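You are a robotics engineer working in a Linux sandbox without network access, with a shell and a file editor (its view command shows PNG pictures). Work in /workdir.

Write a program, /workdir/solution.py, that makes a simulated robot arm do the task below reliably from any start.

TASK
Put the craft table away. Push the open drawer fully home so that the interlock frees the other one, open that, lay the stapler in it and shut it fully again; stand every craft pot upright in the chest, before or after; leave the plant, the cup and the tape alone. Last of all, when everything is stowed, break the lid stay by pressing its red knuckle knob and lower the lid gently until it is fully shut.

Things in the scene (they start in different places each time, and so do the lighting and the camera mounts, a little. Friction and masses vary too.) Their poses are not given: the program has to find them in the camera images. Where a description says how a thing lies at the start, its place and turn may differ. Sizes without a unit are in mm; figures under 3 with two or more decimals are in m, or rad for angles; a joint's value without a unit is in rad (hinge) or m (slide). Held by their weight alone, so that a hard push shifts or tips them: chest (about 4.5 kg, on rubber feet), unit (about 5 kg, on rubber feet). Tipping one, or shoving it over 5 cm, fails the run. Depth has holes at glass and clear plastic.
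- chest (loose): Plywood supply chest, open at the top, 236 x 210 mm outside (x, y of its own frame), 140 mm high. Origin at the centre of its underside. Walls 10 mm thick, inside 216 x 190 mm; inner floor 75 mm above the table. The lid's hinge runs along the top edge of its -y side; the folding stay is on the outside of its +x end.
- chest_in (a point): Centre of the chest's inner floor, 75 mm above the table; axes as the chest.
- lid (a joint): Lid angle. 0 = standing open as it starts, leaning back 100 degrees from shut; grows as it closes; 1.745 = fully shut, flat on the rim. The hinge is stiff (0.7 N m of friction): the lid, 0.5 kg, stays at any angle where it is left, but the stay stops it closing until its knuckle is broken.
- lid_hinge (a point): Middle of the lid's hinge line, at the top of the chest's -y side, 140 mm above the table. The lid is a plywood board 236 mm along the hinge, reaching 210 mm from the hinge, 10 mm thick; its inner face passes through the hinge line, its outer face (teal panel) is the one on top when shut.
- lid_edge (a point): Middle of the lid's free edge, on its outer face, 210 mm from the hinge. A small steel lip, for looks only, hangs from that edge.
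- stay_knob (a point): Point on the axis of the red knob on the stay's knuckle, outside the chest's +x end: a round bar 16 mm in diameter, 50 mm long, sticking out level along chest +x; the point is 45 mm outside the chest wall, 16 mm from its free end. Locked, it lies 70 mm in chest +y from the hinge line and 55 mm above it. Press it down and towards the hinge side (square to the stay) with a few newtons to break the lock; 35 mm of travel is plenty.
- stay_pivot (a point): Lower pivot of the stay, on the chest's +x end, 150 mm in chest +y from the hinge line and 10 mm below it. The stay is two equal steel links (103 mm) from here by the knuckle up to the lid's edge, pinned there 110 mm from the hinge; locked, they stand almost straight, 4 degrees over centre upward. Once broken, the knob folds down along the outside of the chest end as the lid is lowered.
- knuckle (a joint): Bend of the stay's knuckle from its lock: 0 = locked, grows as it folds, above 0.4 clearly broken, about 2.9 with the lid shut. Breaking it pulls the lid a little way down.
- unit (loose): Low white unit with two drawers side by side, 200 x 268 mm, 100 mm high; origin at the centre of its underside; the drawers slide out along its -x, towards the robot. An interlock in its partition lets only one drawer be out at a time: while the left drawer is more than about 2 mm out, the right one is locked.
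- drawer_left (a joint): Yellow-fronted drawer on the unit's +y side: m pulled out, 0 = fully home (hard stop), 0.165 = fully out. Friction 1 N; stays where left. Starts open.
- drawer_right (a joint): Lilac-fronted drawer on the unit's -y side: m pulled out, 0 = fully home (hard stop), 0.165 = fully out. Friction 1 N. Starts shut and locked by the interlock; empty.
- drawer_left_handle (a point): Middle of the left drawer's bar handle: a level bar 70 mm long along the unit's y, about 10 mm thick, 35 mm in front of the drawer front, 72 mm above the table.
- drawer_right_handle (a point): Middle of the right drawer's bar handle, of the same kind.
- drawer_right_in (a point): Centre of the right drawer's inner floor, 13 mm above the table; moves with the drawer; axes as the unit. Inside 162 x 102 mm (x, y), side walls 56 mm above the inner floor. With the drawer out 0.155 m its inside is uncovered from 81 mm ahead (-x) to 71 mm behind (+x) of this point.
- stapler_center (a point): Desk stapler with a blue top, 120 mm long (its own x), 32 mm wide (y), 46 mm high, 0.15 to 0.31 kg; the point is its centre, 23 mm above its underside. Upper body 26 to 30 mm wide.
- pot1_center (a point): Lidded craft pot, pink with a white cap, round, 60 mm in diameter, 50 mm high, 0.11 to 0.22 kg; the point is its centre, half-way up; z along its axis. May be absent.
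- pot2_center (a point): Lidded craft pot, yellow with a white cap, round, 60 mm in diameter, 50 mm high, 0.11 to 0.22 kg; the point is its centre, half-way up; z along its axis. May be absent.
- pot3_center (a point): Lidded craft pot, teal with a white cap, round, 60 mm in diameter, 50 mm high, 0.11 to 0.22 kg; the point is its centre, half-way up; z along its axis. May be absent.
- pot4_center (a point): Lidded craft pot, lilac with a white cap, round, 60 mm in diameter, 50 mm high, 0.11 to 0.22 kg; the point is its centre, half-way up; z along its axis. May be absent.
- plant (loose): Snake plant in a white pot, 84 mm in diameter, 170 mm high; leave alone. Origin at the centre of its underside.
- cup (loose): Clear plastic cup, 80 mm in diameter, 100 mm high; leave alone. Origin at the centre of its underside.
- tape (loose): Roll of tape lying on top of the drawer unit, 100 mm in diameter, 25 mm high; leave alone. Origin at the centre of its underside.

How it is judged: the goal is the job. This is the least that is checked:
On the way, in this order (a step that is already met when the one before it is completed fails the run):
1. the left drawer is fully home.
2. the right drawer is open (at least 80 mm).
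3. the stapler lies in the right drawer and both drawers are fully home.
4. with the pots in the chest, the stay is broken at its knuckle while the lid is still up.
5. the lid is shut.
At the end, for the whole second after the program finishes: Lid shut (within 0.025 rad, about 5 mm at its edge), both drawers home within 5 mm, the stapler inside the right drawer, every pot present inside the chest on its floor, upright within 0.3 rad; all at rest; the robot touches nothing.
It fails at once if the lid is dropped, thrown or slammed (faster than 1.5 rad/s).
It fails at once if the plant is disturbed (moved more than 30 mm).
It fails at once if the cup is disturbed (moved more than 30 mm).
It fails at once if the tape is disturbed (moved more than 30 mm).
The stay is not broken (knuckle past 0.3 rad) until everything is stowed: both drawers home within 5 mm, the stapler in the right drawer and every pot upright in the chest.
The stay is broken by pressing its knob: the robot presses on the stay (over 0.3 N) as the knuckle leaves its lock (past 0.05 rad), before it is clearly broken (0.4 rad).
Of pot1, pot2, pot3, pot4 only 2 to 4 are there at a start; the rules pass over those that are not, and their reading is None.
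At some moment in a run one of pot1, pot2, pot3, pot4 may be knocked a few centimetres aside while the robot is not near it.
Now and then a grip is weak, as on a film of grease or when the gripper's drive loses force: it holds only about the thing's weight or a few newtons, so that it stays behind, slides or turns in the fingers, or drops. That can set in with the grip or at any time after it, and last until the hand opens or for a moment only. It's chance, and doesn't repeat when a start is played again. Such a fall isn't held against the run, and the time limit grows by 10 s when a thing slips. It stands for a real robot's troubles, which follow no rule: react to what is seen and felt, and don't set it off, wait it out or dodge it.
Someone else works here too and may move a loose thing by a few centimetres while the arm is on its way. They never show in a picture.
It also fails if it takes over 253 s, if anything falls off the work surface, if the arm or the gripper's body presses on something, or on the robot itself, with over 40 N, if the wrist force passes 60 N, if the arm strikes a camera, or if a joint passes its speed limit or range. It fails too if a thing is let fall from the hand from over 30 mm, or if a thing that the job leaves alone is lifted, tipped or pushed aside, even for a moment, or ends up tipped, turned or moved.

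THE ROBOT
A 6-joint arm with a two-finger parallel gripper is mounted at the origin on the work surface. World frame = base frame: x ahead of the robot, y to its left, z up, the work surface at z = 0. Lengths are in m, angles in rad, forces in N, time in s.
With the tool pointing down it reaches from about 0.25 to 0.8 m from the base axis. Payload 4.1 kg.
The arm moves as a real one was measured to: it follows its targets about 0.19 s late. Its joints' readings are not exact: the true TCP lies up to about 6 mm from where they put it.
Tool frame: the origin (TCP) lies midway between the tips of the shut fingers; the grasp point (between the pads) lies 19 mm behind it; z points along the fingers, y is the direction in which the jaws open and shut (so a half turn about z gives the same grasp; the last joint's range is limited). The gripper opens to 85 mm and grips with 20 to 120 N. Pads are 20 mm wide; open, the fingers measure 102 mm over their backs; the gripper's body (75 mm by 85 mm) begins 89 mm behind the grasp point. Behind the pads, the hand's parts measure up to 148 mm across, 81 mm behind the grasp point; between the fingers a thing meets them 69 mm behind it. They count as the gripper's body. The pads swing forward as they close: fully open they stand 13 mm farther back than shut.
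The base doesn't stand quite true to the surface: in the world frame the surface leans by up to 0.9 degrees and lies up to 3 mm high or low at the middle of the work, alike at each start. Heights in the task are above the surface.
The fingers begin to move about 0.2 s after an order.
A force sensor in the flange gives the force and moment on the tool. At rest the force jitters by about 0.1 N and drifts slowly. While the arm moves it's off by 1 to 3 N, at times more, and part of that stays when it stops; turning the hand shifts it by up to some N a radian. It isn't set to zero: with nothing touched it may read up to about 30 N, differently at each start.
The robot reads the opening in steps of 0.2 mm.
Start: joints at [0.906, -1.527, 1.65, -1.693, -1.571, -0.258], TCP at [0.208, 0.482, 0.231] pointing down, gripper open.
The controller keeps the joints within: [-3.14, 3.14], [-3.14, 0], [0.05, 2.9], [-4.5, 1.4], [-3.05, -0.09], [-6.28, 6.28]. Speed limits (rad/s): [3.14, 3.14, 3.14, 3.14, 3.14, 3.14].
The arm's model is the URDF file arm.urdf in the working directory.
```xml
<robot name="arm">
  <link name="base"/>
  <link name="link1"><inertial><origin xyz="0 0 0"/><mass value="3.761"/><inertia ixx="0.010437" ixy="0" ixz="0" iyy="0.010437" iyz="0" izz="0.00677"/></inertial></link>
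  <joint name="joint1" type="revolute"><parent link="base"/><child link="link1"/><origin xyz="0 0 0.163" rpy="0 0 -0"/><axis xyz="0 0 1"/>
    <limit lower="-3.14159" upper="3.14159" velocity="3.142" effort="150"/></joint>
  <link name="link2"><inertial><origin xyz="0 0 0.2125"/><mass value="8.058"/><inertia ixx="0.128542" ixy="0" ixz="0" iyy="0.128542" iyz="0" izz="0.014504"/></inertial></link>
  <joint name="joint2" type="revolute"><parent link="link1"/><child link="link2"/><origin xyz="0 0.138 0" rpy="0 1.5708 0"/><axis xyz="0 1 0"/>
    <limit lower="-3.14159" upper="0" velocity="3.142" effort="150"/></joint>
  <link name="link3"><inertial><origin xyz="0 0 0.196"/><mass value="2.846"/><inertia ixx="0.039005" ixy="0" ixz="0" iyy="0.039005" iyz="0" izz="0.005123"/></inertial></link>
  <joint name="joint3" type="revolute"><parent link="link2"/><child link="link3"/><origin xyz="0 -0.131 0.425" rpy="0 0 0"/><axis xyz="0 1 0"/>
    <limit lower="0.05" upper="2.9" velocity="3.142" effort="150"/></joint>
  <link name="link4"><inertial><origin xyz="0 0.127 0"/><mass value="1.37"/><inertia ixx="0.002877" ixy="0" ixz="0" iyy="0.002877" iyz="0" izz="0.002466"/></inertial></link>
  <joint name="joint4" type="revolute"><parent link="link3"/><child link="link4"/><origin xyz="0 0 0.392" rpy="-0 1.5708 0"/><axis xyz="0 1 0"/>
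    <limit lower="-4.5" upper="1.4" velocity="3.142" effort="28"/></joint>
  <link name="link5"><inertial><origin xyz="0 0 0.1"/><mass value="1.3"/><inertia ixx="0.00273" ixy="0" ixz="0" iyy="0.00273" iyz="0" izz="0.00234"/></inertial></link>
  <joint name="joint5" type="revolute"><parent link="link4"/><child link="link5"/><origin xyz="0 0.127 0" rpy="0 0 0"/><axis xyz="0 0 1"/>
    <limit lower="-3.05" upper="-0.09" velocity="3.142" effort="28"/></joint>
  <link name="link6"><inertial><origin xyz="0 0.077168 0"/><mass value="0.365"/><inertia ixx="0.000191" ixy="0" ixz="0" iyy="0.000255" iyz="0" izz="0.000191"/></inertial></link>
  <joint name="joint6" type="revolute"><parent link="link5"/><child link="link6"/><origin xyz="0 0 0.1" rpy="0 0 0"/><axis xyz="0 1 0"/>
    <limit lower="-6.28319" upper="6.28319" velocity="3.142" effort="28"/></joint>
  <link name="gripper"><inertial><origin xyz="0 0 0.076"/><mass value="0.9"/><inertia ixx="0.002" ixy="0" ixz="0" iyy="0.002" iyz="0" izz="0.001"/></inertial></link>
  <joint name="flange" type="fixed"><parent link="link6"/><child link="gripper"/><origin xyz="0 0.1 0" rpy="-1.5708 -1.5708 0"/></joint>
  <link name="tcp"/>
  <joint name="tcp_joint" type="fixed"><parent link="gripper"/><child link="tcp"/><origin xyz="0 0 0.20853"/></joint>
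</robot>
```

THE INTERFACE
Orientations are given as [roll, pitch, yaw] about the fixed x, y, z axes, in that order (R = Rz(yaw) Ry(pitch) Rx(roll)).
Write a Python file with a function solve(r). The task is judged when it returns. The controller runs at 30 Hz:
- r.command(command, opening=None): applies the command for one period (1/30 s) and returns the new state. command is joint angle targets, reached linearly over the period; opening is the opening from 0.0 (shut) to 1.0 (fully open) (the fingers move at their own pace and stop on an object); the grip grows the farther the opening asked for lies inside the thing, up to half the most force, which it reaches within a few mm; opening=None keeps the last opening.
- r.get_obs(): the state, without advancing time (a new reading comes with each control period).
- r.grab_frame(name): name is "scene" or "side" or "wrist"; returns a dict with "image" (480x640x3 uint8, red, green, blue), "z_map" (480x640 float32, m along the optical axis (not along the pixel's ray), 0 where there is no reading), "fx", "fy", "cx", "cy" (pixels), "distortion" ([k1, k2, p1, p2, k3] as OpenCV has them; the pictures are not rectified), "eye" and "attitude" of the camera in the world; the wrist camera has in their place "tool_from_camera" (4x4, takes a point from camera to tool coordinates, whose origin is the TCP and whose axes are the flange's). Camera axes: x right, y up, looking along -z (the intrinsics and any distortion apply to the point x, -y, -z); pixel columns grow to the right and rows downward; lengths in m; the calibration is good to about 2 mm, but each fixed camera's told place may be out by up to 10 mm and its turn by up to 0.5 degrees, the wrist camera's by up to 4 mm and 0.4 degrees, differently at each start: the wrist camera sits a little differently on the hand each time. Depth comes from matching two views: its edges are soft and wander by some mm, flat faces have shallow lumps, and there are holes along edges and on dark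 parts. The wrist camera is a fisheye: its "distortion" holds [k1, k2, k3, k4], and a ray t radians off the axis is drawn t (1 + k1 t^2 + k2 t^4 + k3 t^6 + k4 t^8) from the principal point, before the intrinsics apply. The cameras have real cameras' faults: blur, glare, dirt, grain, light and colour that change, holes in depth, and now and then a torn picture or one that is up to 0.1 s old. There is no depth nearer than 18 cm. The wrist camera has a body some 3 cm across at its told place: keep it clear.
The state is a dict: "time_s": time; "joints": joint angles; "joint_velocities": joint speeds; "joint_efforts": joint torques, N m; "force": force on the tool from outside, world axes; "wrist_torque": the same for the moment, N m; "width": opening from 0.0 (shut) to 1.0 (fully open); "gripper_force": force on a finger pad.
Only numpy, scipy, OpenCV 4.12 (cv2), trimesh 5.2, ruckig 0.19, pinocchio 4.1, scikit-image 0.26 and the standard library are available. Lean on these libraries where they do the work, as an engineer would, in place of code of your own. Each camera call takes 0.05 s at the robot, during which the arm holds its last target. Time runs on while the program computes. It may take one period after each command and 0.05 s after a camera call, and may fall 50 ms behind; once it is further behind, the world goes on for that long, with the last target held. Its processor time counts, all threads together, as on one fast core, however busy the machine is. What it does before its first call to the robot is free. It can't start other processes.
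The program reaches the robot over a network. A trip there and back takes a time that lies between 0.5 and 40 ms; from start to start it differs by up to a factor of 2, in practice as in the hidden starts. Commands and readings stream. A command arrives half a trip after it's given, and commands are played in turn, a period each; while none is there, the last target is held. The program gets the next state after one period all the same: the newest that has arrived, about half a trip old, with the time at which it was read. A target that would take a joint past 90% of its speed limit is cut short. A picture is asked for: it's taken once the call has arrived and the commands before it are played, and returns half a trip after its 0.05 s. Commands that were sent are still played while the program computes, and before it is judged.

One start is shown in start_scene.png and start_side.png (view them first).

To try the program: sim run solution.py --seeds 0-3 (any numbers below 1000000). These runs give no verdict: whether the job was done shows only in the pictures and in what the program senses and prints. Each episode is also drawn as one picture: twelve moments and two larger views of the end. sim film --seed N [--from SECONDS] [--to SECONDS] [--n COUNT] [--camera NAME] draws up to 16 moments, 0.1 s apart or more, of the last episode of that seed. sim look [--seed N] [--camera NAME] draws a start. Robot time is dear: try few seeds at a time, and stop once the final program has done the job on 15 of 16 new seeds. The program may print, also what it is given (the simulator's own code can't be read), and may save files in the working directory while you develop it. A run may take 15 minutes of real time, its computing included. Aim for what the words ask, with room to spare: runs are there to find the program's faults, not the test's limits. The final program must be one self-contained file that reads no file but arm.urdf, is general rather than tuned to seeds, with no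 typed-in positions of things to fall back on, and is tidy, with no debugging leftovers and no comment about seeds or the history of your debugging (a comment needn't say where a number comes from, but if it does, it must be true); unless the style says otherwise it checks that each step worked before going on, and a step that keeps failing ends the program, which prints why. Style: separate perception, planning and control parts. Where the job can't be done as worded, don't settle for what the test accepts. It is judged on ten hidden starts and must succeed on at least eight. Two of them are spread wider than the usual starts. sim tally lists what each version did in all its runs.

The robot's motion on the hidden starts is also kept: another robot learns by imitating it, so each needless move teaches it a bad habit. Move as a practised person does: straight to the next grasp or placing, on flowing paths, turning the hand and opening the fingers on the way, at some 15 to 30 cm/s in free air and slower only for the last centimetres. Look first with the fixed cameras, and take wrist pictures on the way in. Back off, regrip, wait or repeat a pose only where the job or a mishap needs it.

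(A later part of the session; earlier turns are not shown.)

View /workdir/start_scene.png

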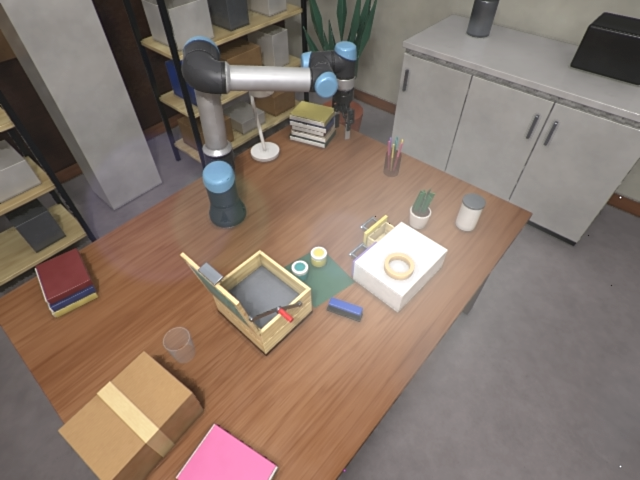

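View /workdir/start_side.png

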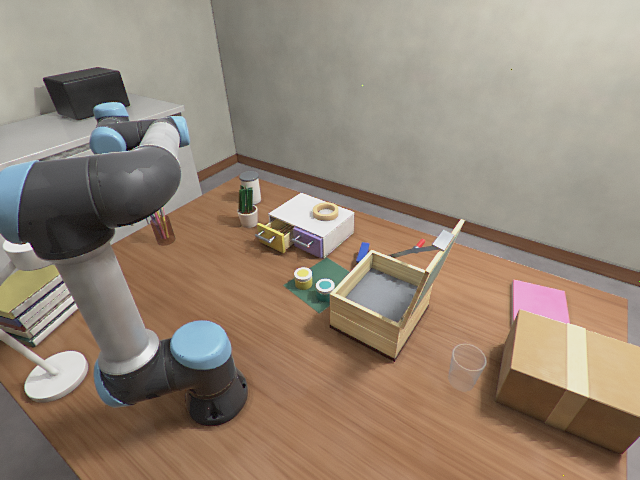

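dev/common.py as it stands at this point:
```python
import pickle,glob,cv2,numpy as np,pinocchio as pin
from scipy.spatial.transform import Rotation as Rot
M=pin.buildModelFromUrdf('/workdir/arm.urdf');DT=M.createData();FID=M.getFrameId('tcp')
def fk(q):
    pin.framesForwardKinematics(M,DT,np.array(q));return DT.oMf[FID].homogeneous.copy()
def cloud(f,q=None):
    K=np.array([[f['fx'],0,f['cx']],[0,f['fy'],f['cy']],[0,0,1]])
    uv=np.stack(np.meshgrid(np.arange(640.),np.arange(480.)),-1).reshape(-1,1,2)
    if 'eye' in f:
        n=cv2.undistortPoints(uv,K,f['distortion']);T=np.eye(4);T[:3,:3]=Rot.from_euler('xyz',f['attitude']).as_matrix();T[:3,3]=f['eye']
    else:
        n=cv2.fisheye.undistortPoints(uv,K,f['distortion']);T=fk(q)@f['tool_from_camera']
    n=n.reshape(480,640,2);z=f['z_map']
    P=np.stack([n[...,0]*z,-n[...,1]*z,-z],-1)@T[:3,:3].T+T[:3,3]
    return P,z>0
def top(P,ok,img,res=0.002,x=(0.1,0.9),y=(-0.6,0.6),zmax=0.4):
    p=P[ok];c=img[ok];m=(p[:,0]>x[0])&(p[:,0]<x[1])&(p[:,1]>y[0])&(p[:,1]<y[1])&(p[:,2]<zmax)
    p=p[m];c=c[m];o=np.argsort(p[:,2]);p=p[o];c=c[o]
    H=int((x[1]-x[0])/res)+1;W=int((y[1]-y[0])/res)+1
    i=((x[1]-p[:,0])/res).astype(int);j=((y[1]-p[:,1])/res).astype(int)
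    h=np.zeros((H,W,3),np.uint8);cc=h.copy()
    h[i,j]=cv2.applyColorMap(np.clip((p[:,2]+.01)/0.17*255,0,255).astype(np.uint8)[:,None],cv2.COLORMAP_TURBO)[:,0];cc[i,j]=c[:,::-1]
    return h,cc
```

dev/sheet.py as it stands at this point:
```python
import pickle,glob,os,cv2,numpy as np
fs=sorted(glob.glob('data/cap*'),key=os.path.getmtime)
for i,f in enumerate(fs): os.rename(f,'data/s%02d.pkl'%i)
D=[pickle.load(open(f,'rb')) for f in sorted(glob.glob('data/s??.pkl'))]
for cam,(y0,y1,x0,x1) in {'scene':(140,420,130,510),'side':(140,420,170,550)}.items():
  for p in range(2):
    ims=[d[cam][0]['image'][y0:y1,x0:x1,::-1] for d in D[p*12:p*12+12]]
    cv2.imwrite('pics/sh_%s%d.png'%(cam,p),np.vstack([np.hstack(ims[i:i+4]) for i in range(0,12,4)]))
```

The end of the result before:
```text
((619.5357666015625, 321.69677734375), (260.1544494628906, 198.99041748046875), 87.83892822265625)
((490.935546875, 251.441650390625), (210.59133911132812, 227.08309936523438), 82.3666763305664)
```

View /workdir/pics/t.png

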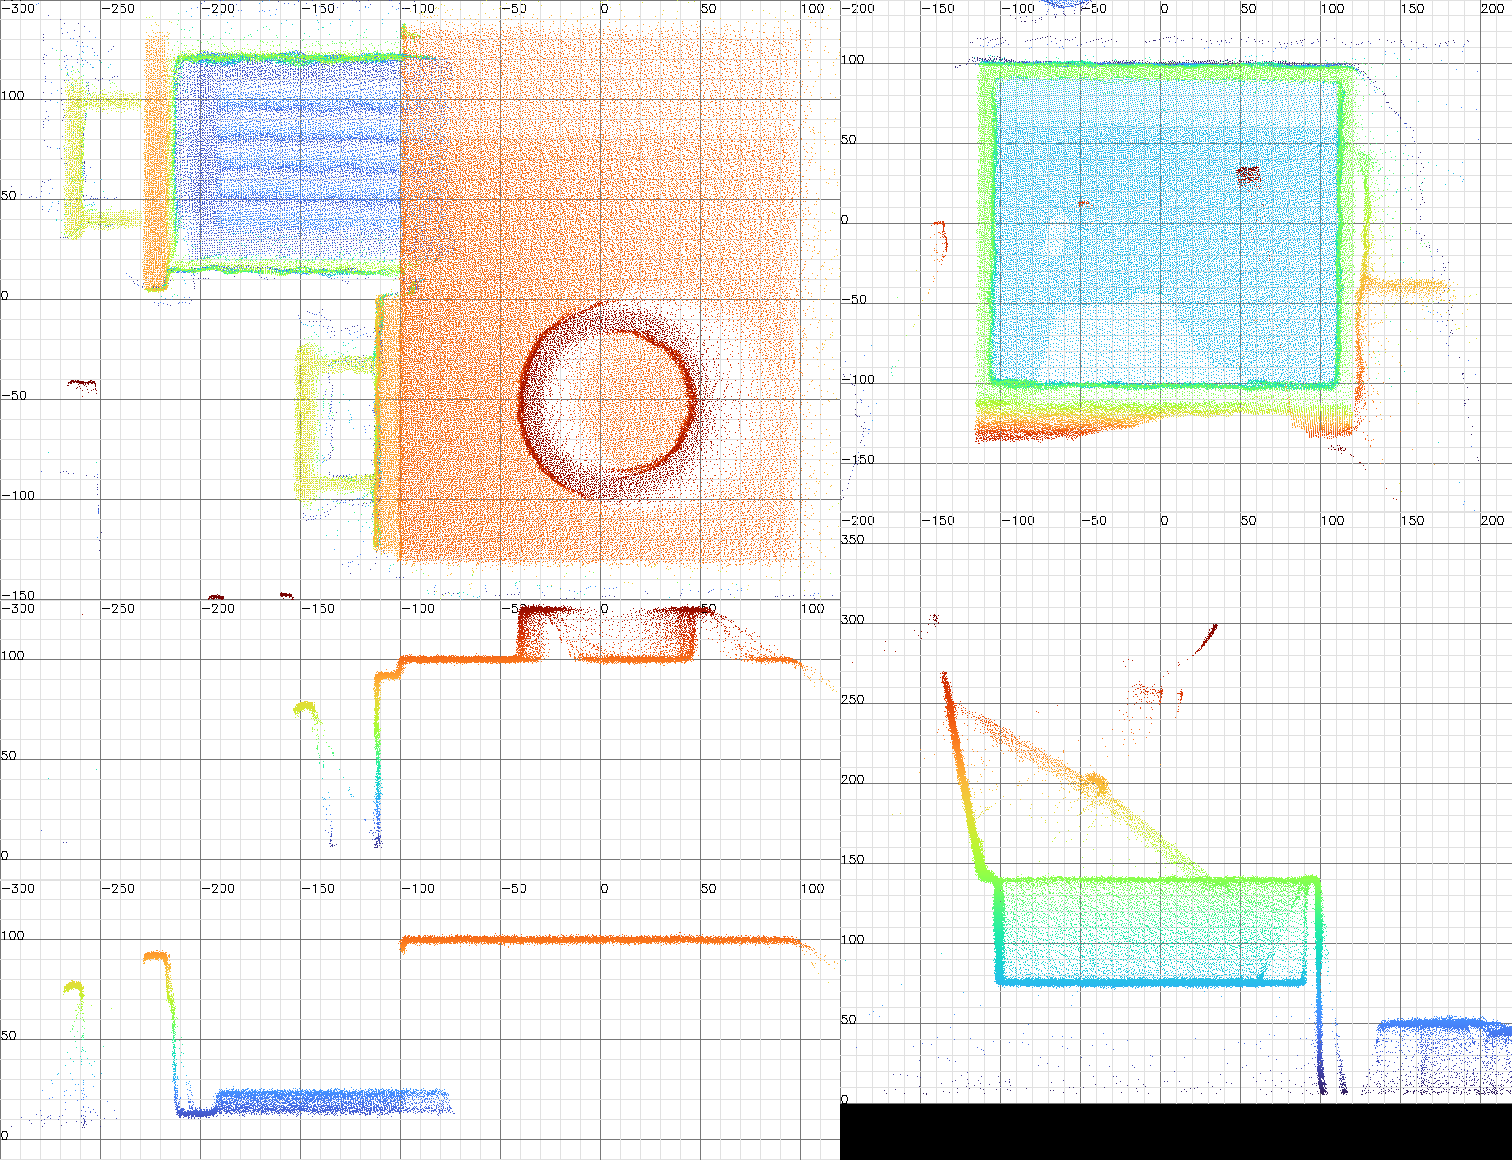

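```bash
cd /workdir; cat > dev/p1.py <<'E'
"""Put the craft table away: stapler into the drawer, pots into the chest, lid shut.

Parts: geometry (the shapes of things and of the hand), perception (pictures to a
world model), planning (grasps, placings, paths), control (the arm) and the job.

Heights are above the work surface unless called z. A hand pose is
[x, y, height, yaw, pitch]: yaw is the heading of the tool's x axis (the camera
side), pitch leans the hand about the jaw axis towards that side.
"""
from collections import deque
from dataclasses import dataclass, field, replace
from pathlib import Path

import cv2
import numpy as np
import pinocchio as pin
from scipy import ndimage
from scipy.optimize import least_squares
from scipy.spatial.transform import Rotation

cv2.setNumThreads(1)

# =============================================================================
# Geometry
# =============================================================================

FULL_OPENING = 0.085
PAD_THICKNESS = 0.0085

POT_RADIUS, POT_HEIGHT = 0.030, 0.050
STAPLER_LENGTH, STAPLER_WIDTH, STAPLER_HEIGHT = 0.120, 0.032, 0.046

CHEST_FLOOR, CHEST_RIM = 0.075, 0.140
CHEST_INSIDE = np.array([0.108, 0.095])
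HINGE_Y = -0.105
LID_LENGTH, LID_THICKNESS = 0.210, 0.010
LID_UP = np.radians(100)
KNOB_X, KNOB_RADIUS = 0.160, 0.008
KNOB_LOCKED = np.array([HINGE_Y + 0.070, CHEST_RIM + 0.055])
STAY_PIVOT = np.array([HINGE_Y + 0.150, CHEST_RIM - 0.010])

LEFT, RIGHT = 0, 1
DRAWER_Y = (0.0655, -0.0655)
DRAWER_TRAVEL = 0.165
DRAWER_FLOOR, DRAWER_WALL = 0.013, 0.069
DRAWER_MIDDLE_X = -0.016
HANDLE_X, HANDLE_RADIUS = -0.147, 0.005


class JobError(Exception):
    """A step could not be done."""


def wrap(angle):
    return (angle + np.pi) % (2 * np.pi) - np.pi


def heading(yaw):
    return np.array([np.cos(yaw), np.sin(yaw)])


def turned(points, yaw):
    """Points (..., 2 or 3) turned about the vertical."""
    out = np.array(points, dtype=float)
    c, s = np.cos(yaw), np.sin(yaw)
    out[..., :2] = out[..., :2] @ np.array([[c, s], [-s, c]])
    return out


def prism(xy, yaw, half_x, half_y, radius, top):
    """An obstacle: a rectangle, grown by a radius, standing on the surface."""
    return np.array([xy[0], xy[1], yaw, half_x, half_y, radius, top])


def side_distance(points, prisms):
    """Level distance (..., prisms) from points to the outlines of prisms, negative inside."""
    x, y, yaw, half_x, half_y, radius, _ = np.asarray(prisms, np.float32).reshape(-1, 7).T
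    points = np.asarray(points, np.float32)
    dx, dy = points[..., :1] - x, points[..., 1:2] - y
    u = np.abs(dx * np.cos(yaw) + dy * np.sin(yaw)) - half_x
    v = np.abs(dy * np.cos(yaw) - dx * np.sin(yaw)) - half_y
    outside = np.sqrt(np.maximum(u, 0) ** 2 + np.maximum(v, 0) ** 2)
    return outside + np.minimum(np.maximum(u, v), 0) - radius


@dataclass(eq=False)
class Body:
    """A thing standing on the surface, with a frame of its own."""
    xy: np.ndarray
    yaw: float

    def to_world(self, points):
        out = turned(points, self.yaw)
        out[..., :2] += self.xy
        return out

    def to_local(self, points):
        out = np.array(points, dtype=float)
        out[..., :2] -= self.xy
        return turned(out, -self.yaw)

    def prisms_of(self, boxes):
        """Boxes (x0, x1, y0, y1, bottom, top) of the body's frame as obstacles."""
        return [prism(self.to_world([(x0 + x1) / 2, (y0 + y1) / 2]), self.yaw,
                      (x1 - x0) / 2, (y1 - y0) / 2, 0, top) for x0, x1, y0, y1, _, top in boxes]


@dataclass(eq=False)
class Chest(Body):
    FIT_HEIGHTS = (0.064, 0.144)
    SEARCH_BANDS = ((0.065, 0.085), (0.115, 0.150), (0.220, 0.330))

    def boxes(self):
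        x, y = CHEST_INSIDE
        wall = 0.010
        return [(-x, x, -y, y, CHEST_FLOOR, CHEST_FLOOR),
                (-x - wall, x + wall, y, y + wall, 0, CHEST_RIM),
                (-x - wall, x + wall, -y - wall, -y, 0, CHEST_RIM),
                (x, x + wall, -y, y, 0, CHEST_RIM),
                (-x - wall, -x, -y, y, 0, CHEST_RIM)]

    def lid_boxes(self):
        """The standing lid and the locked stay, as flights of steps."""
        boxes = []
        for near in np.arange(4) * LID_LENGTH / 4:
            (y1, low), (y0, high) = np.outer([near, near + LID_LENGTH / 4], heading(LID_UP))
            boxes.append((-0.118, 0.118, HINGE_Y + y0 - LID_THICKNESS, HINGE_Y + y1,
                          CHEST_RIM + low, CHEST_RIM + high))
        pin_on_lid = np.array([HINGE_Y, CHEST_RIM]) + 0.110 * heading(LID_UP)
        stay = np.linspace(STAY_PIVOT, pin_on_lid, 5)
        boxes += [(0.118, 0.130, b[0], a[0], a[1], b[1] + 0.010) for a, b in zip(stay, stay[1:])]
        y, height = KNOB_LOCKED
        boxes.append((0.129, 0.179, y - KNOB_RADIUS, y + KNOB_RADIUS,
                      height - KNOB_RADIUS, height + KNOB_RADIUS))
        return boxes

    def search_boxes(self):
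        return self.boxes() + self.lid_boxes()

    def prisms(self):
        return self.prisms_of(self.search_boxes())

    def holds(self, xy):
        return bool(np.all(np.abs(self.to_local(xy)) < CHEST_INSIDE))


@dataclass(eq=False)
class Unit(Body):
    out: tuple = (DRAWER_TRAVEL / 2, 0.0)

    FIT_HEIGHTS = (0.060, 0.106)
    SEARCH_BANDS = ((0.092, 0.108), (0.060, 0.085))

    def drawer_boxes(self, side):
        """Front, handle bar, its two posts and the two side walls."""
        x, y = -self.out[side], DRAWER_Y[side]
        boxes = [(x - 0.112, x - 0.100, y - 0.063, y + 0.063, 0.005, 0.092),
                 (x - 0.152, x - 0.142, y - 0.037, y + 0.037, 0.067, 0.077)]
        boxes += [(x - 0.142, x - 0.112, y + d - 0.004, y + d + 0.004, 0.068, 0.076)
                  for d in (-0.030, 0.030)]
        boxes += [(x - 0.100, max(x, 0) - 0.100, y + d - 0.003, y + d + 0.003, 0.007, DRAWER_WALL)
                  for d in (-0.054, 0.054)]
        return boxes

    def boxes(self):
        carcass = (-0.100, 0.100, -0.134, 0.134, 0, 0.100)
        return [carcass] + self.drawer_boxes(LEFT) + self.drawer_boxes(RIGHT)

    search_boxes = boxes

    def prisms(self):
        room_for_tape = (-0.085, 0.085, -0.120, 0.120, 0.100, 0.125)
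        return self.prisms_of(self.boxes() + [room_for_tape])

    def with_drawer(self, side, out):
        return replace(self, out=(out, self.out[RIGHT]) if side == LEFT else (self.out[LEFT], out))


@dataclass(eq=False)
class Stapler(Body):
    top: float = STAPLER_HEIGHT
    width: float = STAPLER_WIDTH
    level: bool = True

    def prism(self):
        return prism(self.xy, self.yaw, STAPLER_LENGTH / 2, self.width / 2, 0, self.top)


@dataclass(eq=False)
class Pot:
    xy: np.ndarray
    top: float

    def prism(self):
        return prism(self.xy, 0, 0, 0, POT_RADIUS, self.top)


def pad_setback(opening):
    """How far the finger tips stand behind the TCP at an opening."""
    return 0.0567 - np.sqrt(0.057 ** 2 - (opening / 2 - 0.0057) ** 2)


def hand_outline(opening):
    """Points on the hand's underside, as (camera side, jaw axis, back from the TCP)."""
    jaw, tip = opening / 2, pad_setback(opening)
    rows = [(0.011, jaw, tip), (0.011, jaw + PAD_THICKNESS, tip),
            (0.014, jaw + 0.012, tip + 0.036), (0.014, jaw + 0.022, tip + 0.043),
            (0.014, jaw + 0.032, tip + 0.050), (0.020, jaw + 0.008, tip + 0.045),
            (0.014, (jaw + 0.032 + 0.072) / 2, 0.072), (0.014, 0.072, 0.090),
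            (0.0375, 0.020, 0.108), (0.025, 0.0425, 0.108)]
    points = [(sx * x, sy * y, back) for x, y, back in rows for sx in (-1, 1) for sy in (-1, 1)]
    points += [(0, sy * (jaw + PAD_THICKNESS), tip) for sy in (-1, 1)]
    points += [(0.079 + x, 0.013 + y, 0.170) for x in (-0.02, 0.02) for y in (-0.02, 0.02)]
    return np.array(points)


def posed(outline, poses):
    """A hand outline (n, 3) at poses (..., 5), as world points (..., n, 3)."""
    x, y, height, yaw, pitch = np.moveaxis(np.asarray(poses)[..., None], -2, 0)
    ahead = outline[:, 0] * np.cos(pitch) + outline[:, 2] * np.sin(pitch)
    up = outline[:, 2] * np.cos(pitch) - outline[:, 0] * np.sin(pitch)
    return np.stack([x + ahead * np.cos(yaw) - outline[:, 1] * np.sin(yaw),
                     y + ahead * np.sin(yaw) + outline[:, 1] * np.cos(yaw), height + up], -1)


# =============================================================================
# Perception
# =============================================================================

REACH = (0.20, 0.85)
WORK_CENTRE, WORK_SIZE = np.array([0.45, 0.0]), np.array([0.80, 1.40])


def within_reach(points):
    radius = np.hypot(points[..., 0], points[..., 1])
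    return (radius > REACH[0]) & (radius < REACH[1]) & (points[..., 0] > 0.05)


class Grid:
    """A level raster; rows run along y, columns along x."""

    def __init__(self, centre, size, cell):
        self.cell = cell
        self.columns, self.rows = 2 * np.round(np.broadcast_to(size, 2) / cell / 2).astype(int) + 1
        self.origin = np.asarray(centre) - cell * np.array([self.columns // 2, self.rows // 2])

    def xy(self, column_row):
        return self.origin + self.cell * np.asarray(column_row)

    def cells(self, points):
        """Flat cell indices of the points that fall on the raster, and which those are."""
        column, row = np.round((points[:, :2] - self.origin) / self.cell).astype(int).T
        on = (column >= 0) & (column < self.columns) & (row >= 0) & (row < self.rows)
        return (row * self.columns + column)[on], on

    def count(self, points):
        counts = np.bincount(self.cells(points)[0], minlength=self.rows * self.columns)
        return counts.reshape(self.rows, self.columns)

    def centres(self):
        return self.xy(np.stack(np.meshgrid(np.arange(self.columns), np.arange(self.rows)), -1))


class Lens:
    """A camera's intrinsics, with the rays of every few pixels."""

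    def __init__(self, frame):
        self.fisheye = "tool_from_camera" in frame
        self.model = cv2.fisheye if self.fisheye else cv2
        self.stride = 3 if self.fisheye else 2
        self.matrix = np.array([[frame["fx"], 0, frame["cx"]], [0, frame["fy"], frame["cy"]], [0, 0, 1]])
        self.distortion = np.asarray(frame["distortion"], float)
        rows, columns = frame["z_map"].shape
        pixels = np.stack(np.meshgrid(np.arange(0., columns, self.stride),
                                      np.arange(0., rows, self.stride)), -1)
        flat = self.model.undistortPoints(pixels.reshape(-1, 1, 2), self.matrix, self.distortion)
        self.rays = np.c_[flat[:, 0], np.ones(len(flat))]
        self.usable = np.hypot(*self.rays[:, :2].T) < 2.5

    def pixel_maps(self, homography, grid):
        """The pixel of each cell, for a homography from cells to camera coordinates."""
        return self.model.initUndistortRectifyMap(
            self.matrix, self.distortion, np.linalg.inv(homography), np.eye(3),
            (int(grid.columns), int(grid.rows)), cv2.CV_32FC1)


class View:
    """One picture as coloured points, with heights above the surface seen in it."""

    def __init__(self, frame, lens, camera_pose):
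        self.frame, self.lens = frame, lens
        self.axes = camera_pose[:3, :3] * [1, -1, -1]
        self.origin = camera_pose[:3, 3].copy()
        depth = frame["z_map"][::lens.stride, ::lens.stride].ravel()
        seen = np.flatnonzero((depth > 0) & lens.usable)
        points = (lens.rays[seen] * depth[seen, None]) @ self.axes.T + self.origin
        near = within_reach(points)
        self.points = points[near]
        self.colours = frame["image"][::lens.stride, ::lens.stride].reshape(-1, 3)[seen[near]]
        self.plane = self._fit_surface()
        self.points[:, 2] -= self.surface_z(self.points[:, :2])
        self.eye = self.origin - [0, 0, self.surface_z(self.origin[:2])]

    def _fit_surface(self):
        points = self.points[np.abs(self.points[:, 2]) < 0.04][::5]
        if len(points) < 100:
            raise JobError("a camera does not see the work surface")
        rows = np.c_[points[:, :2], np.ones(len(points))]
        plane = np.array([0, 0, np.median(points[:, 2])])
        for band in (0.020, 0.010, 0.005):
            on = np.abs(points[:, 2] - rows @ plane) < band
            plane = np.linalg.lstsq(rows[on], points[on, 2], rcond=None)[0]
        return plane

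    def surface_z(self, xy):
        return xy @ self.plane[:2] + self.plane[2]

    def shift(self, offset):
        """Move the view sideways, to line it up with another."""
        for position in (self.points, self.origin, self.eye):
            position[..., :2] += offset
        self.plane[2] -= offset @ self.plane[:2]

    def _level_pixels(self, grid, height):
        corner = np.r_[grid.origin, self.surface_z(grid.origin) + height] - self.origin
        steps = grid.cell * np.vstack([np.eye(2), self.plane[:2]])
        homography = self.axes.T @ np.c_[steps, corner]
        a, b, c = homography[2]
        depth = a * np.arange(grid.columns) + b * np.arange(grid.rows)[:, None] + c
        return self.lens.pixel_maps(homography, grid), np.maximum(depth, 1e-3).astype(np.float32)

    def level(self, grid, height):
        """Per cell at a height: 1 on a surface, -1 where the camera sees through, 0 if hidden."""
        maps, depth = self._level_pixels(grid, height)
        measured = cv2.remap(self.frame["z_map"], *maps, cv2.INTER_NEAREST)
        above = (1 - measured / depth) * np.float32(self.eye[2] - height)
        tolerance = 0.004 + 0.007 * depth
        evidence = (np.abs(above) < tolerance).astype(np.float32) - (above <= -tolerance)
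        return evidence * ((measured > 0) & (depth > 0.05))


def level_evidence(views, grid, height):
    levels = np.array([view.level(grid, height) for view in views])
    return levels.sum(0) / np.maximum(np.abs(levels).sum(0), 1)


def search_body(kind, views, yaws):
    """Rough pose of a chest or unit: the best match of its outlines at a few heights."""
    grid = Grid(WORK_CENTRE, WORK_SIZE + 0.3, 0.0125)
    window = Grid((0, 0), 0.45, grid.cell)
    points = np.vstack([view.points for view in views])
    body, scores = kind(np.zeros(2), 0.0), []
    bands = []
    for low, high in kind.SEARCH_BANDS:
        seen = grid.count(points[(points[:, 2] > low) & (points[:, 2] < high)]) > 1
        boxes = [box for box in body.search_boxes() if box[5] > low and box[4] < high]
        prisms = body.prisms_of(boxes)
        inside = side_distance(window.centres(), prisms)
        solid = np.array([box[5] < high for box in boxes])
        shape = ((inside < grid.cell / 2) & (solid | (inside > -grid.cell))).any(-1)
        bands.append((seen.astype(np.float32), shape.astype(np.float32)))
    middle = (window.columns // 2, window.rows // 2)
    for yaw in yaws:
        turn = cv2.getRotationMatrix2D(np.float32(middle), -np.degrees(yaw), 1)
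        score = 0
        for seen, shape in bands:
            template = cv2.warpAffine(shape, turn, shape.shape)
            template -= 0.5 * cv2.blur(template, (7, 7))
            score = score + cv2.filter2D(seen, -1, template / np.sqrt(shape.sum()))
        _, best, _, cell = cv2.minMaxLoc(score)
        scores.append((best, kind(grid.xy(cell), yaw)))
    return max(scores, key=lambda item: item[0])[1]


def face_distance(points, boxes, eye):
    """Distance from points to the nearest of the boxes' faces that are turned to the eye."""
    boxes = np.array(boxes, np.float32).reshape(-1, 3, 2)
    faces = []
    for axis in range(3):
        for end, sign in ((0, -1), (1, 1)):
            facing = boxes[sign * (eye[axis] - boxes[:, axis, end]) > 0]
            facing[:, axis, 1 - end] = facing[:, axis, end]
            faces.append(facing)
    faces = np.vstack(faces)
    squares = 0
    for axis, values in enumerate(points.T.astype(np.float32)):
        gap = np.maximum(faces[:, axis, :1] - values, values - faces[:, axis, 1:])
        squares = squares + np.maximum(gap, 0) ** 2
    return np.sqrt(squares.min(0)).astype(float)


def points_near(body, view, margin, most):
    """At most so many of a view's points around a chest or unit, in the heights used to fit it."""
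    low, high = body.FIT_HEIGHTS
    points = view.points[(view.points[:, 2] > low) & (view.points[:, 2] < high)]
    boxes = np.array(body.boxes())
    local = body.to_local(points[:, :2])
    points = points[np.all((local > boxes[:, [0, 2]].min(0) - margin)
                           & (local < boxes[:, [1, 3]].max(0) + margin), axis=1)]
    return points[::len(points) // most + 1]


def fit_body(body, view):
    """The pose of a chest or unit fitted to a view, and the share of the points it explains."""
    points = points_near(body, view, 0.05, 900)
    if len(points) < 100:
        return body, 0.0

    def moved(change):
        return replace(body, xy=body.xy + change[:2], yaw=body.yaw + change[2] / 0.12)

    def misfit(change):
        trial = moved(change)
        return face_distance(trial.to_local(points), boxes, trial.to_local(view.eye))

    def slopes(change):
        here = misfit(change)
        return np.stack([misfit(change + step) - here for step in 1e-4 * np.eye(3)], 1) / 1e-4

    boxes, change = body.boxes(), np.zeros(3)
    for scale in (0.012, 0.003):
        change = least_squares(misfit, change, slopes, loss="cauchy", f_scale=scale,
                               x_scale=0.02, max_nfev=7, ftol=3e-3).x
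    return moved(change), float(np.mean(misfit(change) < 0.006))


def drawer_opening(unit, side, view):
    """How far a drawer is out, from where its front and handle are; None if they are hidden."""
    local = unit.to_local(view.points[(view.points[:, 2] > 0.06) & (view.points[:, 2] < 0.096)])
    local = local[(np.abs(local[:, 1] - DRAWER_Y[side]) < 0.042)
                  & (local[:, 0] > -0.33) & (local[:, 0] < -0.095)]
    if len(local) < 15:
        return None
    local = local[::len(local) // 150 + 1]
    outs = np.arange(-0.004, DRAWER_TRAVEL + 0.006, 0.001)
    slide = np.outer(outs, [1, 0, 0])
    eye = unit.to_local(view.eye) + [unit.out[side], 0, 0]
    boxes = unit.with_drawer(side, 0).drawer_boxes(side)[:4]
    distance = face_distance((local + slide[:, None]).reshape(-1, 3), boxes, eye)
    score = np.exp(-(distance / 0.004) ** 2).reshape(len(outs), -1).mean(1)
    return max(float(outs[score.argmax()]), 0.0) if score.max() > 0.3 else None


def find_pots(views, grid, top):
    """Upright pots with their tops at a height, and the evidence they were found in."""
    evidence = level_evidence(views, grid, top)
    radius = np.linalg.norm(Grid((0, 0), 0.08, grid.cell).centres(), axis=-1)
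    disc, core = radius < POT_RADIUS, radius < POT_RADIUS - 0.003
    ring = ~disc & (radius < POT_RADIUS + 0.009)
    score = cv2.filter2D(evidence, -1, (disc * 1.0 - ring) / disc.sum(), borderType=cv2.BORDER_CONSTANT)
    half = len(radius) // 2
    padded, pots = np.pad(evidence, half), []
    while True:
        _, best, _, (column, row) = cv2.minMaxLoc(score)
        if best < 0.65:
            return pots
        patch = padded[row:row + 2 * half + 1, column:column + 2 * half + 1]
        if np.mean(patch[core] > 0) > 0.5 and np.mean(patch[core] < 0) < 0.12 and np.mean(patch[ring] > 0) < 0.45:
            pots.append(Pot(grid.xy((column, row)), top))
        cv2.circle(score, (column, row), int(0.045 / grid.cell), 0, -1)


def seen_empty(views, xy, top):
    """Whether the views look through the place where a thing's top was."""
    return np.mean(level_evidence(views, Grid(xy, 0.02, 0.004), top) < 0) > 0.6


def is_blue(colours):
    hue, saturation, value = np.moveaxis(cv2.cvtColor(colours.reshape(-1, 1, 3), cv2.COLOR_RGB2HSV), -1, 0)
    return ((hue > 102) & (hue < 126) & (saturation > 95) & (value > 25)).reshape(colours.shape[:-1])


def blobs(points, cell, least):
    """Points split into groups that hang together seen from above, the largest first."""
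    grid = Grid(WORK_CENTRE, WORK_SIZE, cell)
    labels, count = ndimage.label(grid.count(points) >= least, np.ones((3, 3)))
    cells, on = grid.cells(points)
    label = labels.ravel()[cells]
    return sorted((points[on][label == k + 1] for k in range(count)), key=len, reverse=True)


def find_stapler(views, pots):
    """The stapler: a long blue patch, placed more exactly by the outline of its top."""
    points = np.vstack([view.points[is_blue(view.colours)] for view in views])
    points = points[(points[:, 2] > 0.012) & (points[:, 2] < 0.19)]
    if pots:
        points = points[side_distance(points, [pot.prism() for pot in pots]).min(-1) > 0.004]
    for blob in blobs(points, 0.008, 1)[:4]:
        if len(blob) < 25:
            break
        top = np.percentile(blob[:, 2], 75)
        spread, axes = np.linalg.eigh(np.cov(blob[:, :2].T))
        width, length = np.sqrt(12 * np.abs(spread))
        if 0.055 < length < 0.16 and width < 0.06 and top > 0.024 and np.std(blob[:, 2]) < 0.03:
            rough = Stapler(blob[:, :2].mean(0), np.arctan2(axes[1, 1], axes[0, 1]), top)
            return outline_stapler(rough, views)
    return None


def outline_stapler(rough, views):
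    """Match the outline of a stapler that stands, or lies on its side, near a rough pose."""
    grid = Grid(rough.xy, 0.20, 0.002)
    evidence = level_evidence(views, grid, rough.top)
    window = Grid((0, 0), 0.14, grid.cell).centres()
    best, found = 0.55, replace(rough, level=False, width=STAPLER_HEIGHT)
    on_side = rough.top < (STAPLER_WIDTH + STAPLER_HEIGHT) / 2
    width = STAPLER_HEIGHT if on_side else STAPLER_WIDTH
    for yaw in rough.yaw + np.radians([0, -2, 2, -4, 4, -7, 7, -11, 11]):
        edge = side_distance(window, prism((0, 0), yaw, STAPLER_LENGTH / 2, width / 2 - 0.001, 0, 0))[..., 0]
        template = np.clip(-edge / grid.cell, -1, 1) * (edge < 0.008)
        score = cv2.matchTemplate(evidence, template / np.sum(edge < 0), cv2.TM_CCORR)
        _, peak, _, cell = cv2.minMaxLoc(score)
        if peak > best:
            best, found = peak, Stapler(grid.xy(np.add(cell, len(window) // 2)), yaw, rough.top, width)
    return found


def find_clutter(views, known):
    """Obstacles for whatever else stands on the surface, such as the plant."""
    points = np.vstack([view.points[::2] for view in views])
    points = points[(points[:, 2] > 0.07) & (points[:, 2] < 0.20)]
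    points = points[side_distance(points, known).min(-1) > 0.03]
    clutter = []
    for blob in blobs(points, 0.015, 4):
        if len(blob) > 40:
            centre, size, angle = cv2.minAreaRect(blob[:, :2].astype(np.float32))
            clutter.append(prism(centre, np.radians(angle), size[0] / 2, size[1] / 2, 0.01,
                                 blob[:, 2].max() + 0.02))
    return clutter
E
cat > dev/t1.py <<'E'
import time,pickle,sys
from p1 import *
from common import fk
L={}
def mk(n,f,q):
    if n not in L:L[n]=Lens(f)
    if 'eye' in f:
        T=np.eye(4);T[:3,:3]=Rotation.from_euler('xyz',f['attitude']).as_matrix();T[:3,3]=f['eye']
    else:T=fk(q)@f['tool_from_camera']
    return View(f,L[n],T)
f3=lambda b:'(%4.0f %4.0f %5.1f)'%(b.xy[0]*1e3,b.xy[1]*1e3,np.degrees(wrap(b.yaw)))
if __name__=='__main__':
 for s in range(24):
    d=pickle.load(open('data/s%02d.pkl'%s,'rb'));t=[time.process_time()]
    V=[mk(n,d[n][0],d['obs']['joints']) for n in('scene','side','wrist')];t.append(time.process_time())
    c=search_body(Chest,V[:2],np.radians(np.arange(-180,180,12)));u=search_body(Unit,V,np.radians(np.arange(-60,61,10)));t.append(time.process_time())
    o=[drawer_opening(fit_body(u,V[0])[0],0,V[2])];u=u.with_drawer(0,o[0] or .08)
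    cs=[fit_body(c,v) for v in V[:2]];us=[fit_body(u,v) for v in V];t.append(time.process_time())
    off=(cs[0][0].xy+us[0][0].xy-cs[1][0].xy-us[1][0].xy)/2
    print(s,f3(c),*[f3(b)+'%.2f'%q for b,q in cs],'|',f3(u),*[f3(b)+'%.2f'%q for b,q in us],[[np.round(drawer_opening(b,k,v) or -1,3).item() for k in(0,1)] for (b,q),v in zip(us,V)])
    V[0].shift(-off/2);V[1].shift(off/2);t.append(time.process_time())
    pots=find_pots(V[:2],Grid(WORK_CENTRE,WORK_SIZE,.004),.05);t.append(time.process_time())
    st=find_stapler(V[:2],pots);t.append(time.process_time())
    cl=find_clutter(V,cs[0][0].prisms()+us[0][0].prisms());t.append(time.process_time())
    print('    ',len(pots),[(p.xy*1e3).round().tolist() for p in pots],st and (f3(st),round(st.top,3),st.level),len(cl),(np.diff(t)*1e3).round())
E
python dev/t1.py
```

```text
0 ( 400 -175 -12.0) ( 396 -168  -9.1)0.78 ( 396 -173 -10.1)0.91 | ( 675  312   0.0) ( 670  319   3.8)0.89 ( 665  314   4.7)0.84 ( 675  321   6.7)0.97 [[0.06, -1], [0.063, 0.001], [0.062, -1]]
Traceback (most recent call last):
  File "/workdir/dev/t1.py", line 23, in <module>
    st=find_stapler(V[:2],pots);t.append(time.process_time())
  File "/workdir/dev/p1.py", line 496, in find_stapler
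    return outline_stapler(rough, views)
  File "/workdir/dev/p1.py", line 511, in outline_stapler
    score = cv2.matchTemplate(evidence, template / np.sum(edge < 0), cv2.TM_CCORR)
cv2.error: OpenCV(4.12.0) /io/opencv/modules/imgproc/src/templmatch.cpp:1168: error: (-215:Assertion failed) (depth == CV_8U || depth == CV_32F) && type == _templ.type() && _img.dims() <= 2 in function 'matchTemplate'
```

```bash
cd /workdir; sed -i 's|template / np.sum(edge < 0), cv2.TM|template / np.float32(np.sum(edge < 0)), cv2.TM|' dev/p1.py; python dev/t1.py
```

```text
0 ( 400 -175 -12.0) ( 396 -168  -9.1)0.78 ( 396 -173 -10.1)0.91 | ( 675  312   0.0) ( 670  319   3.8)0.89 ( 665  314   4.7)0.84 ( 675  321   6.7)0.97 [[0.06, -1], [0.063, 0.001], [0.062, -1]]
     6 [[494.0, 56.0], [498.0, 152.0], [570.0, 52.0], [506.0, 328.0], [578.0, 428.0], [770.0, 576.0]] ('( 707   90 160.0)', np.float64(0.044), True) 2 [ 86. 251. 110.  16.  12.  13.   5.]
1 ( 450 -213  12.0) ( 455 -210  10.0)0.79 ( 454 -211   8.7)0.90 | ( 625  375   0.0) ( 634  373   0.3)0.90 ( 639  364  -0.8)0.85 ( 632  375   0.6)0.97 [[0.087, -1], [0.091, 0.001], [0.087, -1]]
     8 [[442.0, -16.0], [430.0, 68.0], [774.0, 572.0], [450.0, 392.0], [490.0, 488.0], [546.0, 492.0], [522.0, 396.0], [710.0, 244.0]] ('( 673   25 -138.9)', np.float64(0.045), True) 1 [ 47. 227.  95.  12.  10.  13.   4.]
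2 ( 375 -238   0.0) ( 377 -232   1.8)0.80 ( 380 -231   1.5)0.92 | ( 625  262   0.0) ( 625  260  -3.8)0.86 ( 633  261  -5.3)0.87 ( 626  270  -2.7)0.97 [[0.102, -1], [0.115, 0.001], [0.111, -1]]
     6 [[590.0, -96.0], [598.0, -8.0], [530.0, 392.0], [422.0, 300.0], [494.0, 280.0], [770.0, 572.0]] ('( 714  -65 -165.5)', np.float64(0.044), True) 2 [ 32. 274. 125.  16.  11.  15.   5.]
3 ( 437 -250 -12.0) ( 437 -242  -9.0)0.81 ( 449 -249  -8.1)0.91 | ( 650  312   0.0) ( 646  317  -4.8)0.88 ( 666  314  -6.0)0.79 ( 651  311  -2.4)0.93 [[0.065, -1], [0.07, -1], [0.058, -1]]
     6 [[566.0, 28.0], [474.0, 32.0], [474.0, 116.0], [478.0, 404.0], [566.0, 440.0], [530.0, 336.0]] ('( 699   50 -178.4)', np.float64(0.045), True) 2 [ 46. 274. 143.  16.  12.  14.   6.]
4 ( 375 -275   0.0) ( 379 -272  -3.9)0.79 ( 378 -263  -4.0)0.91 | ( 612  225 -10.0) ( 605  223  -5.4)0.87 ( 612  230  -6.8)0.83 ( 606  234  -4.8)0.94 [[0.087, -1], [0.095, 0.003], [0.077, -1]]
     9 [[418.0, -76.0], [534.0, -8.0], [426.0, 4.0], [522.0, -104.0], [422.0, 260.0], [414.0, 312.0], [590.0, 492.0], [418.0, 356.0], [486.0, 248.0]] ('( 645  -96 157.1)', np.float64(0.043), True) 2 [ 47. 275.  88.   8.   7.   9.   4.]
5 ( 488 -263 -12.0) ( 482 -256  -7.5)0.85 ( 488 -255  -8.8)0.90 | ( 612  325   0.0) ( 608  319  -2.2)0.88 ( 620  320  -5.2)0.82 ( 611  328  -2.2)0.94 [[0.11, -1], [0.122, -1], [0.107, -1]]
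     8 [[534.0, 12.0], [554.0, -72.0], [446.0, 8.0], [450.0, -84.0], [402.0, 352.0], [494.0, 452.0], [394.0, 436.0], [770.0, 572.0]] ('( 671  -53 -178.0)', np.float64(0.048), True) 2 [ 44. 261. 111.  18.  12.  18.   6.]
6 ( 400 -313   0.0) ( 401 -310  -6.0)0.85 ( 404 -311  -5.4)0.93 | ( 612  375   0.0) ( 605  383   5.6)0.89 ( 606  383   5.0)0.78 ( 608  386   7.1)0.98 [[0.011, -1], [0.057, -1], [0.056, -1]]
     6 [[398.0, 128.0], [478.0, 28.0], [474.0, 124.0], [434.0, 480.0], [446.0, 392.0], [770.0, 580.0]] ('( 603   55 155.7)', np.float64(0.044), True) 2 [ 44. 250.  97.  11.   8.  10.   4.]
7 ( 500 -175   0.0) ( 503 -167  -3.1)0.84 ( 503 -164  -2.4)0.89 | ( 663  375   0.0) ( 668  372  -2.9)0.87 ( 676  374  -3.1)0.84 ( 670  370  -2.9)0.95 [[0.061, -1], [0.064, 0.001], [0.061, 0.001]]
     6 [[578.0, 140.0], [490.0, 24.0], [498.0, 444.0], [582.0, 492.0], [566.0, 252.0], [510.0, 488.0]] ('( 704  114 -162.1)', np.float64(0.044), True) 1 [ 26. 213.  59.   9.   7.   9.   4.]
8 ( 400 -338   0.0) ( 421 -333   6.5)0.85 ( 403 -336   5.4)0.90 | ( 638  212   0.0) ( 640  210  -2.2)0.86 ( 631  208  -2.0)0.81 ( 633  223  -1.0)0.91 [[0.072, -1], [-1, 0.003], [0.076, 0.002]]
     5 [[530.0, -144.0], [446.0, -16.0], [502.0, 224.0], [782.0, 560.0], [458.0, 236.0]] ('( 638 -158 157.8)', np.float64(0.043), True) 2 [ 42. 270. 133.  15.  10.  13.   5.]
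9 ( 388 -275   0.0) ( 381 -279   5.4)0.79 ( 386 -276   5.8)0.89 | ( 625  375  10.0) ( 628  374   7.5)0.92 ( 632  379   6.3)0.82 ( 636  371   9.1)0.98 [[0.029, -1], [0.073, -1], [0.068, -1]]
     10 [[534.0, -4.0], [434.0, 88.0], [426.0, 4.0], [554.0, 88.0], [454.0, 380.0], [506.0, 368.0], [530.0, 484.0], [438.0, 468.0], [542.0, 248.0], [458.0, 580.0]] ('( 667   12 143.3)', np.float64(0.048), True) 3 [ 37. 280. 127.  15.  11.  14.   5.]
10 ( 488 -175   0.0) ( 493 -168  -7.6)0.80 ( 487 -167  -6.4)0.88 | ( 612  337  10.0) ( 619  336   6.1)0.89 ( 611  336   4.7)0.82 ( 612  325   6.2)0.94 [[0.048, -1], [0.098, 0.002], [0.093, 0.001]]
     5 [[546.0, 124.0], [438.0, 124.0], [426.0, 336.0], [486.0, 332.0], [398.0, 416.0]] ('( 682   70 160.9)', np.float64(0.046), True) 3 [ 38. 273. 108.  12.   9.  12.   4.]
11 ( 425 -275 -12.0) ( 424 -277 -10.1)0.83 ( 431 -267  -8.5)0.88 | ( 663  200   0.0) ( 662  198  -2.3)0.86 ( 665  210  -2.8)0.85 ( 666  209  -2.8)0.94 [[0.047, -1], [0.044, -1], [0.04, -1]]
     6 [[450.0, 28.0], [534.0, -84.0], [514.0, 320.0], [766.0, 564.0], [534.0, 504.0], [554.0, 136.0]] ('( 658  -84 -176.9)', np.float64(0.045), True) 2 [ 42. 265. 132.  12.  10.  13.   5.]
12 ( 375 -263   0.0) ( 379 -266  -6.8)0.79 ( 373 -258  -5.6)0.92 | ( 625  363   0.0) ( 636  355  -4.7)0.84 ( 629  361  -5.2)0.84 ( 636  358  -3.5)0.96 [[0.087, -1], [0.091, 0.002], [0.092, -1]]
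     8 [[418.0, 136.0], [438.0, 36.0], [546.0, 76.0], [502.0, 156.0], [778.0, 576.0], [506.0, 376.0], [442.0, 392.0], [506.0, 484.0]] ('( 661  123 -140.9)', np.float64(0.044), True) 2 [ 45. 286.  98.  11.   9.  12.   4.]
13 ( 413 -288   0.0) ( 421 -284  -5.7)0.77 ( 419 -289  -5.1)0.91 | ( 675  262 -10.0) ( 675  263  -7.3)0.82 ( 672  258  -8.3)0.78 ( 678  265  -5.0)0.89 [[0.099, -1], [0.106, -1], [0.099, -1]]
     9 [[462.0, -76.0], [558.0, -48.0], [454.0, 12.0], [554.0, 52.0], [742.0, 580.0], [478.0, 308.0], [574.0, 392.0], [554.0, 288.0], [474.0, 388.0]] ('( 688    1 -148.8)', np.float64(0.042), True) 3 [ 40. 260. 116.  13.  11.  13.   5.]
14 ( 500 -163 -12.0) ( 502 -151  -9.0)0.79 ( 493 -153 -10.2)0.90 | ( 600  350   0.0) ( 603  351  -0.5)0.85 ( 599  350  -1.5)0.86 ( 599  358  -1.9)0.96 [[0.048, -1], [0.058, 0.006], [0.056, 0.001]]
     6 [[526.0, 152.0], [422.0, 100.0], [550.0, 68.0], [458.0, 32.0], [470.0, 364.0], [766.0, 564.0]] ('( 656  113 176.2)', np.float64(0.048), True) 2 [ 45. 243.  88.  11.  10.  12.   5.]
15 ( 425 -225   0.0) ( 417 -216   8.3)0.82 ( 423 -220   7.8)0.90 | ( 712  238  10.0) ( 709  241   7.2)0.88 ( 715  236   7.6)0.82 ( 710  235   5.6)0.93 [[0.091, -1], [0.09, -1], [0.085, -1]]
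     8 [[554.0, 60.0], [442.0, 88.0], [446.0, -8.0], [542.0, -8.0], [750.0, 580.0], [566.0, 344.0], [514.0, 244.0], [630.0, 360.0]] ('( 674   -1 -165.5)', np.float64(0.042), True) 2 [ 45. 271. 129.  13.  11.  14.   6.]
16 ( 450 -275   0.0) ( 453 -260  -2.7)0.84 ( 456 -276  -2.5)0.92 | ( 612  325  10.0) ( 617  328   5.8)0.86 ( 618  309   5.2)0.82 ( 616  317   6.7)0.96 [[0.113, -1], [0.118, 0.001], [0.117, 0.001]]
     7 [[466.0, 44.0], [554.0, 60.0], [586.0, -28.0], [466.0, -36.0], [402.0, 320.0], [494.0, 428.0], [490.0, 320.0]] ('( 697   23  43.5)', np.float64(0.044), True) 3 [ 45. 261. 130.  15.  12.  15.   5.]
17 ( 375 -313   0.0) ( 392 -309  -2.6)0.81 ( 374 -316  -2.1)0.91 | ( 600  188   0.0) ( 603  193   4.2)0.88 ( 590  183   1.9)0.79 ( 603  197   3.5)0.98 [[0.059, -1], [0.068, -1], [0.062, -1]]
     6 [[554.0, -156.0], [486.0, -48.0], [454.0, -120.0], [594.0, -72.0], [434.0, 200.0], [414.0, 240.0]] ('( 684 -171 176.1)', np.float64(0.043), True) 2 [ 37. 255.  94.  12.   8.  12.   5.]
18 ( 375 -238 -12.0) ( 380 -234  -8.7)0.81 ( 377 -235  -8.3)0.92 | ( 688  300   0.0) ( 689  306   1.1)0.86 ( 686  309   1.1)0.77 ( 685  298   0.9)0.90 [[0.03, -1], [0.077, -1], [0.071, 0.001]]
     7 [[498.0, -60.0], [586.0, 32.0], [574.0, -52.0], [474.0, 28.0], [514.0, 324.0], [534.0, 492.0], [498.0, 400.0]] ('( 698  -12 -167.3)', np.float64(0.043), True) 2 [ 35. 266.  82.  11.   9.  13.   5.]
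19 ( 425 -225 -12.0) ( 421 -224 -10.1)0.77 ( 441 -226  -9.0)0.88 | ( 625  350   0.0) ( 611  359   2.7)0.89 ( 625  363   6.7)0.81 ( 614  356   3.3)0.92 [[0.083, -1], [0.073, -1], [0.071, -1]]
     8 [[462.0, 148.0], [570.0, 64.0], [766.0, 576.0], [442.0, 372.0], [430.0, 456.0], [534.0, 540.0], [498.0, 364.0], [538.0, 236.0]] ('( 688  128 -157.5)', np.float64(0.044), True) 2 [ 42. 266. 130.  14.  11.  15.   6.]
20 ( 400 -250   0.0) ( 407 -250   0.2)0.79 ( 409 -247   1.2)0.92 | ( 700  162  10.0) ( 703  157  10.6)0.92 ( 705  164   8.6)0.83 ( 700  171   9.5)0.95 [[0.05, -1], [0.096, -1], [0.095, -1]]
     5 [[590.0, -144.0], [602.0, -60.0], [510.0, -60.0], [506.0, 152.0], [758.0, 568.0]] ('( 709 -134 -170.3)', np.float64(0.044), True) 2 [ 37. 279. 117.  12.  11.  15.   5.]
21 ( 450 -338 -12.0) ( 448 -328  -8.9)0.83 ( 438 -331  -8.5)0.91 | ( 663  337   0.0) ( 665  330  -5.0)0.92 ( 657  327  -4.4)0.83 ( 666  338  -3.5)0.96 [[0.063, -1], [0.109, 0.004], [0.107, -1]]
     9 [[458.0, 52.0], [430.0, 132.0], [462.0, 360.0], [562.0, 460.0], [510.0, 348.0], [490.0, 536.0], [446.0, 408.0], [474.0, 468.0], [746.0, 568.0]] ('( 666   95 174.9)', np.float64(0.044), True) 2 [ 42. 276. 116.  12.  10.  14.   6.]
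22 ( 375 -200   0.0) ( 384 -197  -7.4)0.82 ( 375 -201  -8.3)0.88 | ( 675  325   0.0) ( 677  327  -3.1)0.88 ( 670  324  -3.1)0.80 ( 680  328  -1.7)0.95 [[0.1, -1], [0.107, -1], [0.103, -1]]
     6 [[574.0, -40.0], [478.0, 48.0], [594.0, 36.0], [470.0, 356.0], [454.0, 404.0], [578.0, 452.0]] ('( 713   -3 166.0)', np.float64(0.044), True) 2 [ 54. 269.  97.  16.  10.  12.   4.]
23 ( 400 -338   0.0) ( 399 -330   3.1)0.83 ( 404 -337   3.0)0.90 | ( 650  275  10.0) ( 650  278   9.0)0.81 ( 658  268   3.8)0.76 ( 652  278   8.0)0.94 [[0.084, -1], [0.102, 0.001], [0.079, -1]]
     9 [[542.0, -52.0], [458.0, 48.0], [562.0, 40.0], [434.0, -36.0], [526.0, 268.0], [458.0, 276.0], [546.0, 380.0], [522.0, 452.0], [494.0, 380.0]] ('( 664  -37 -167.0)', np.float64(0.045), True) 2 [ 32. 265. 116.  12.  10.  13.   5.]
```

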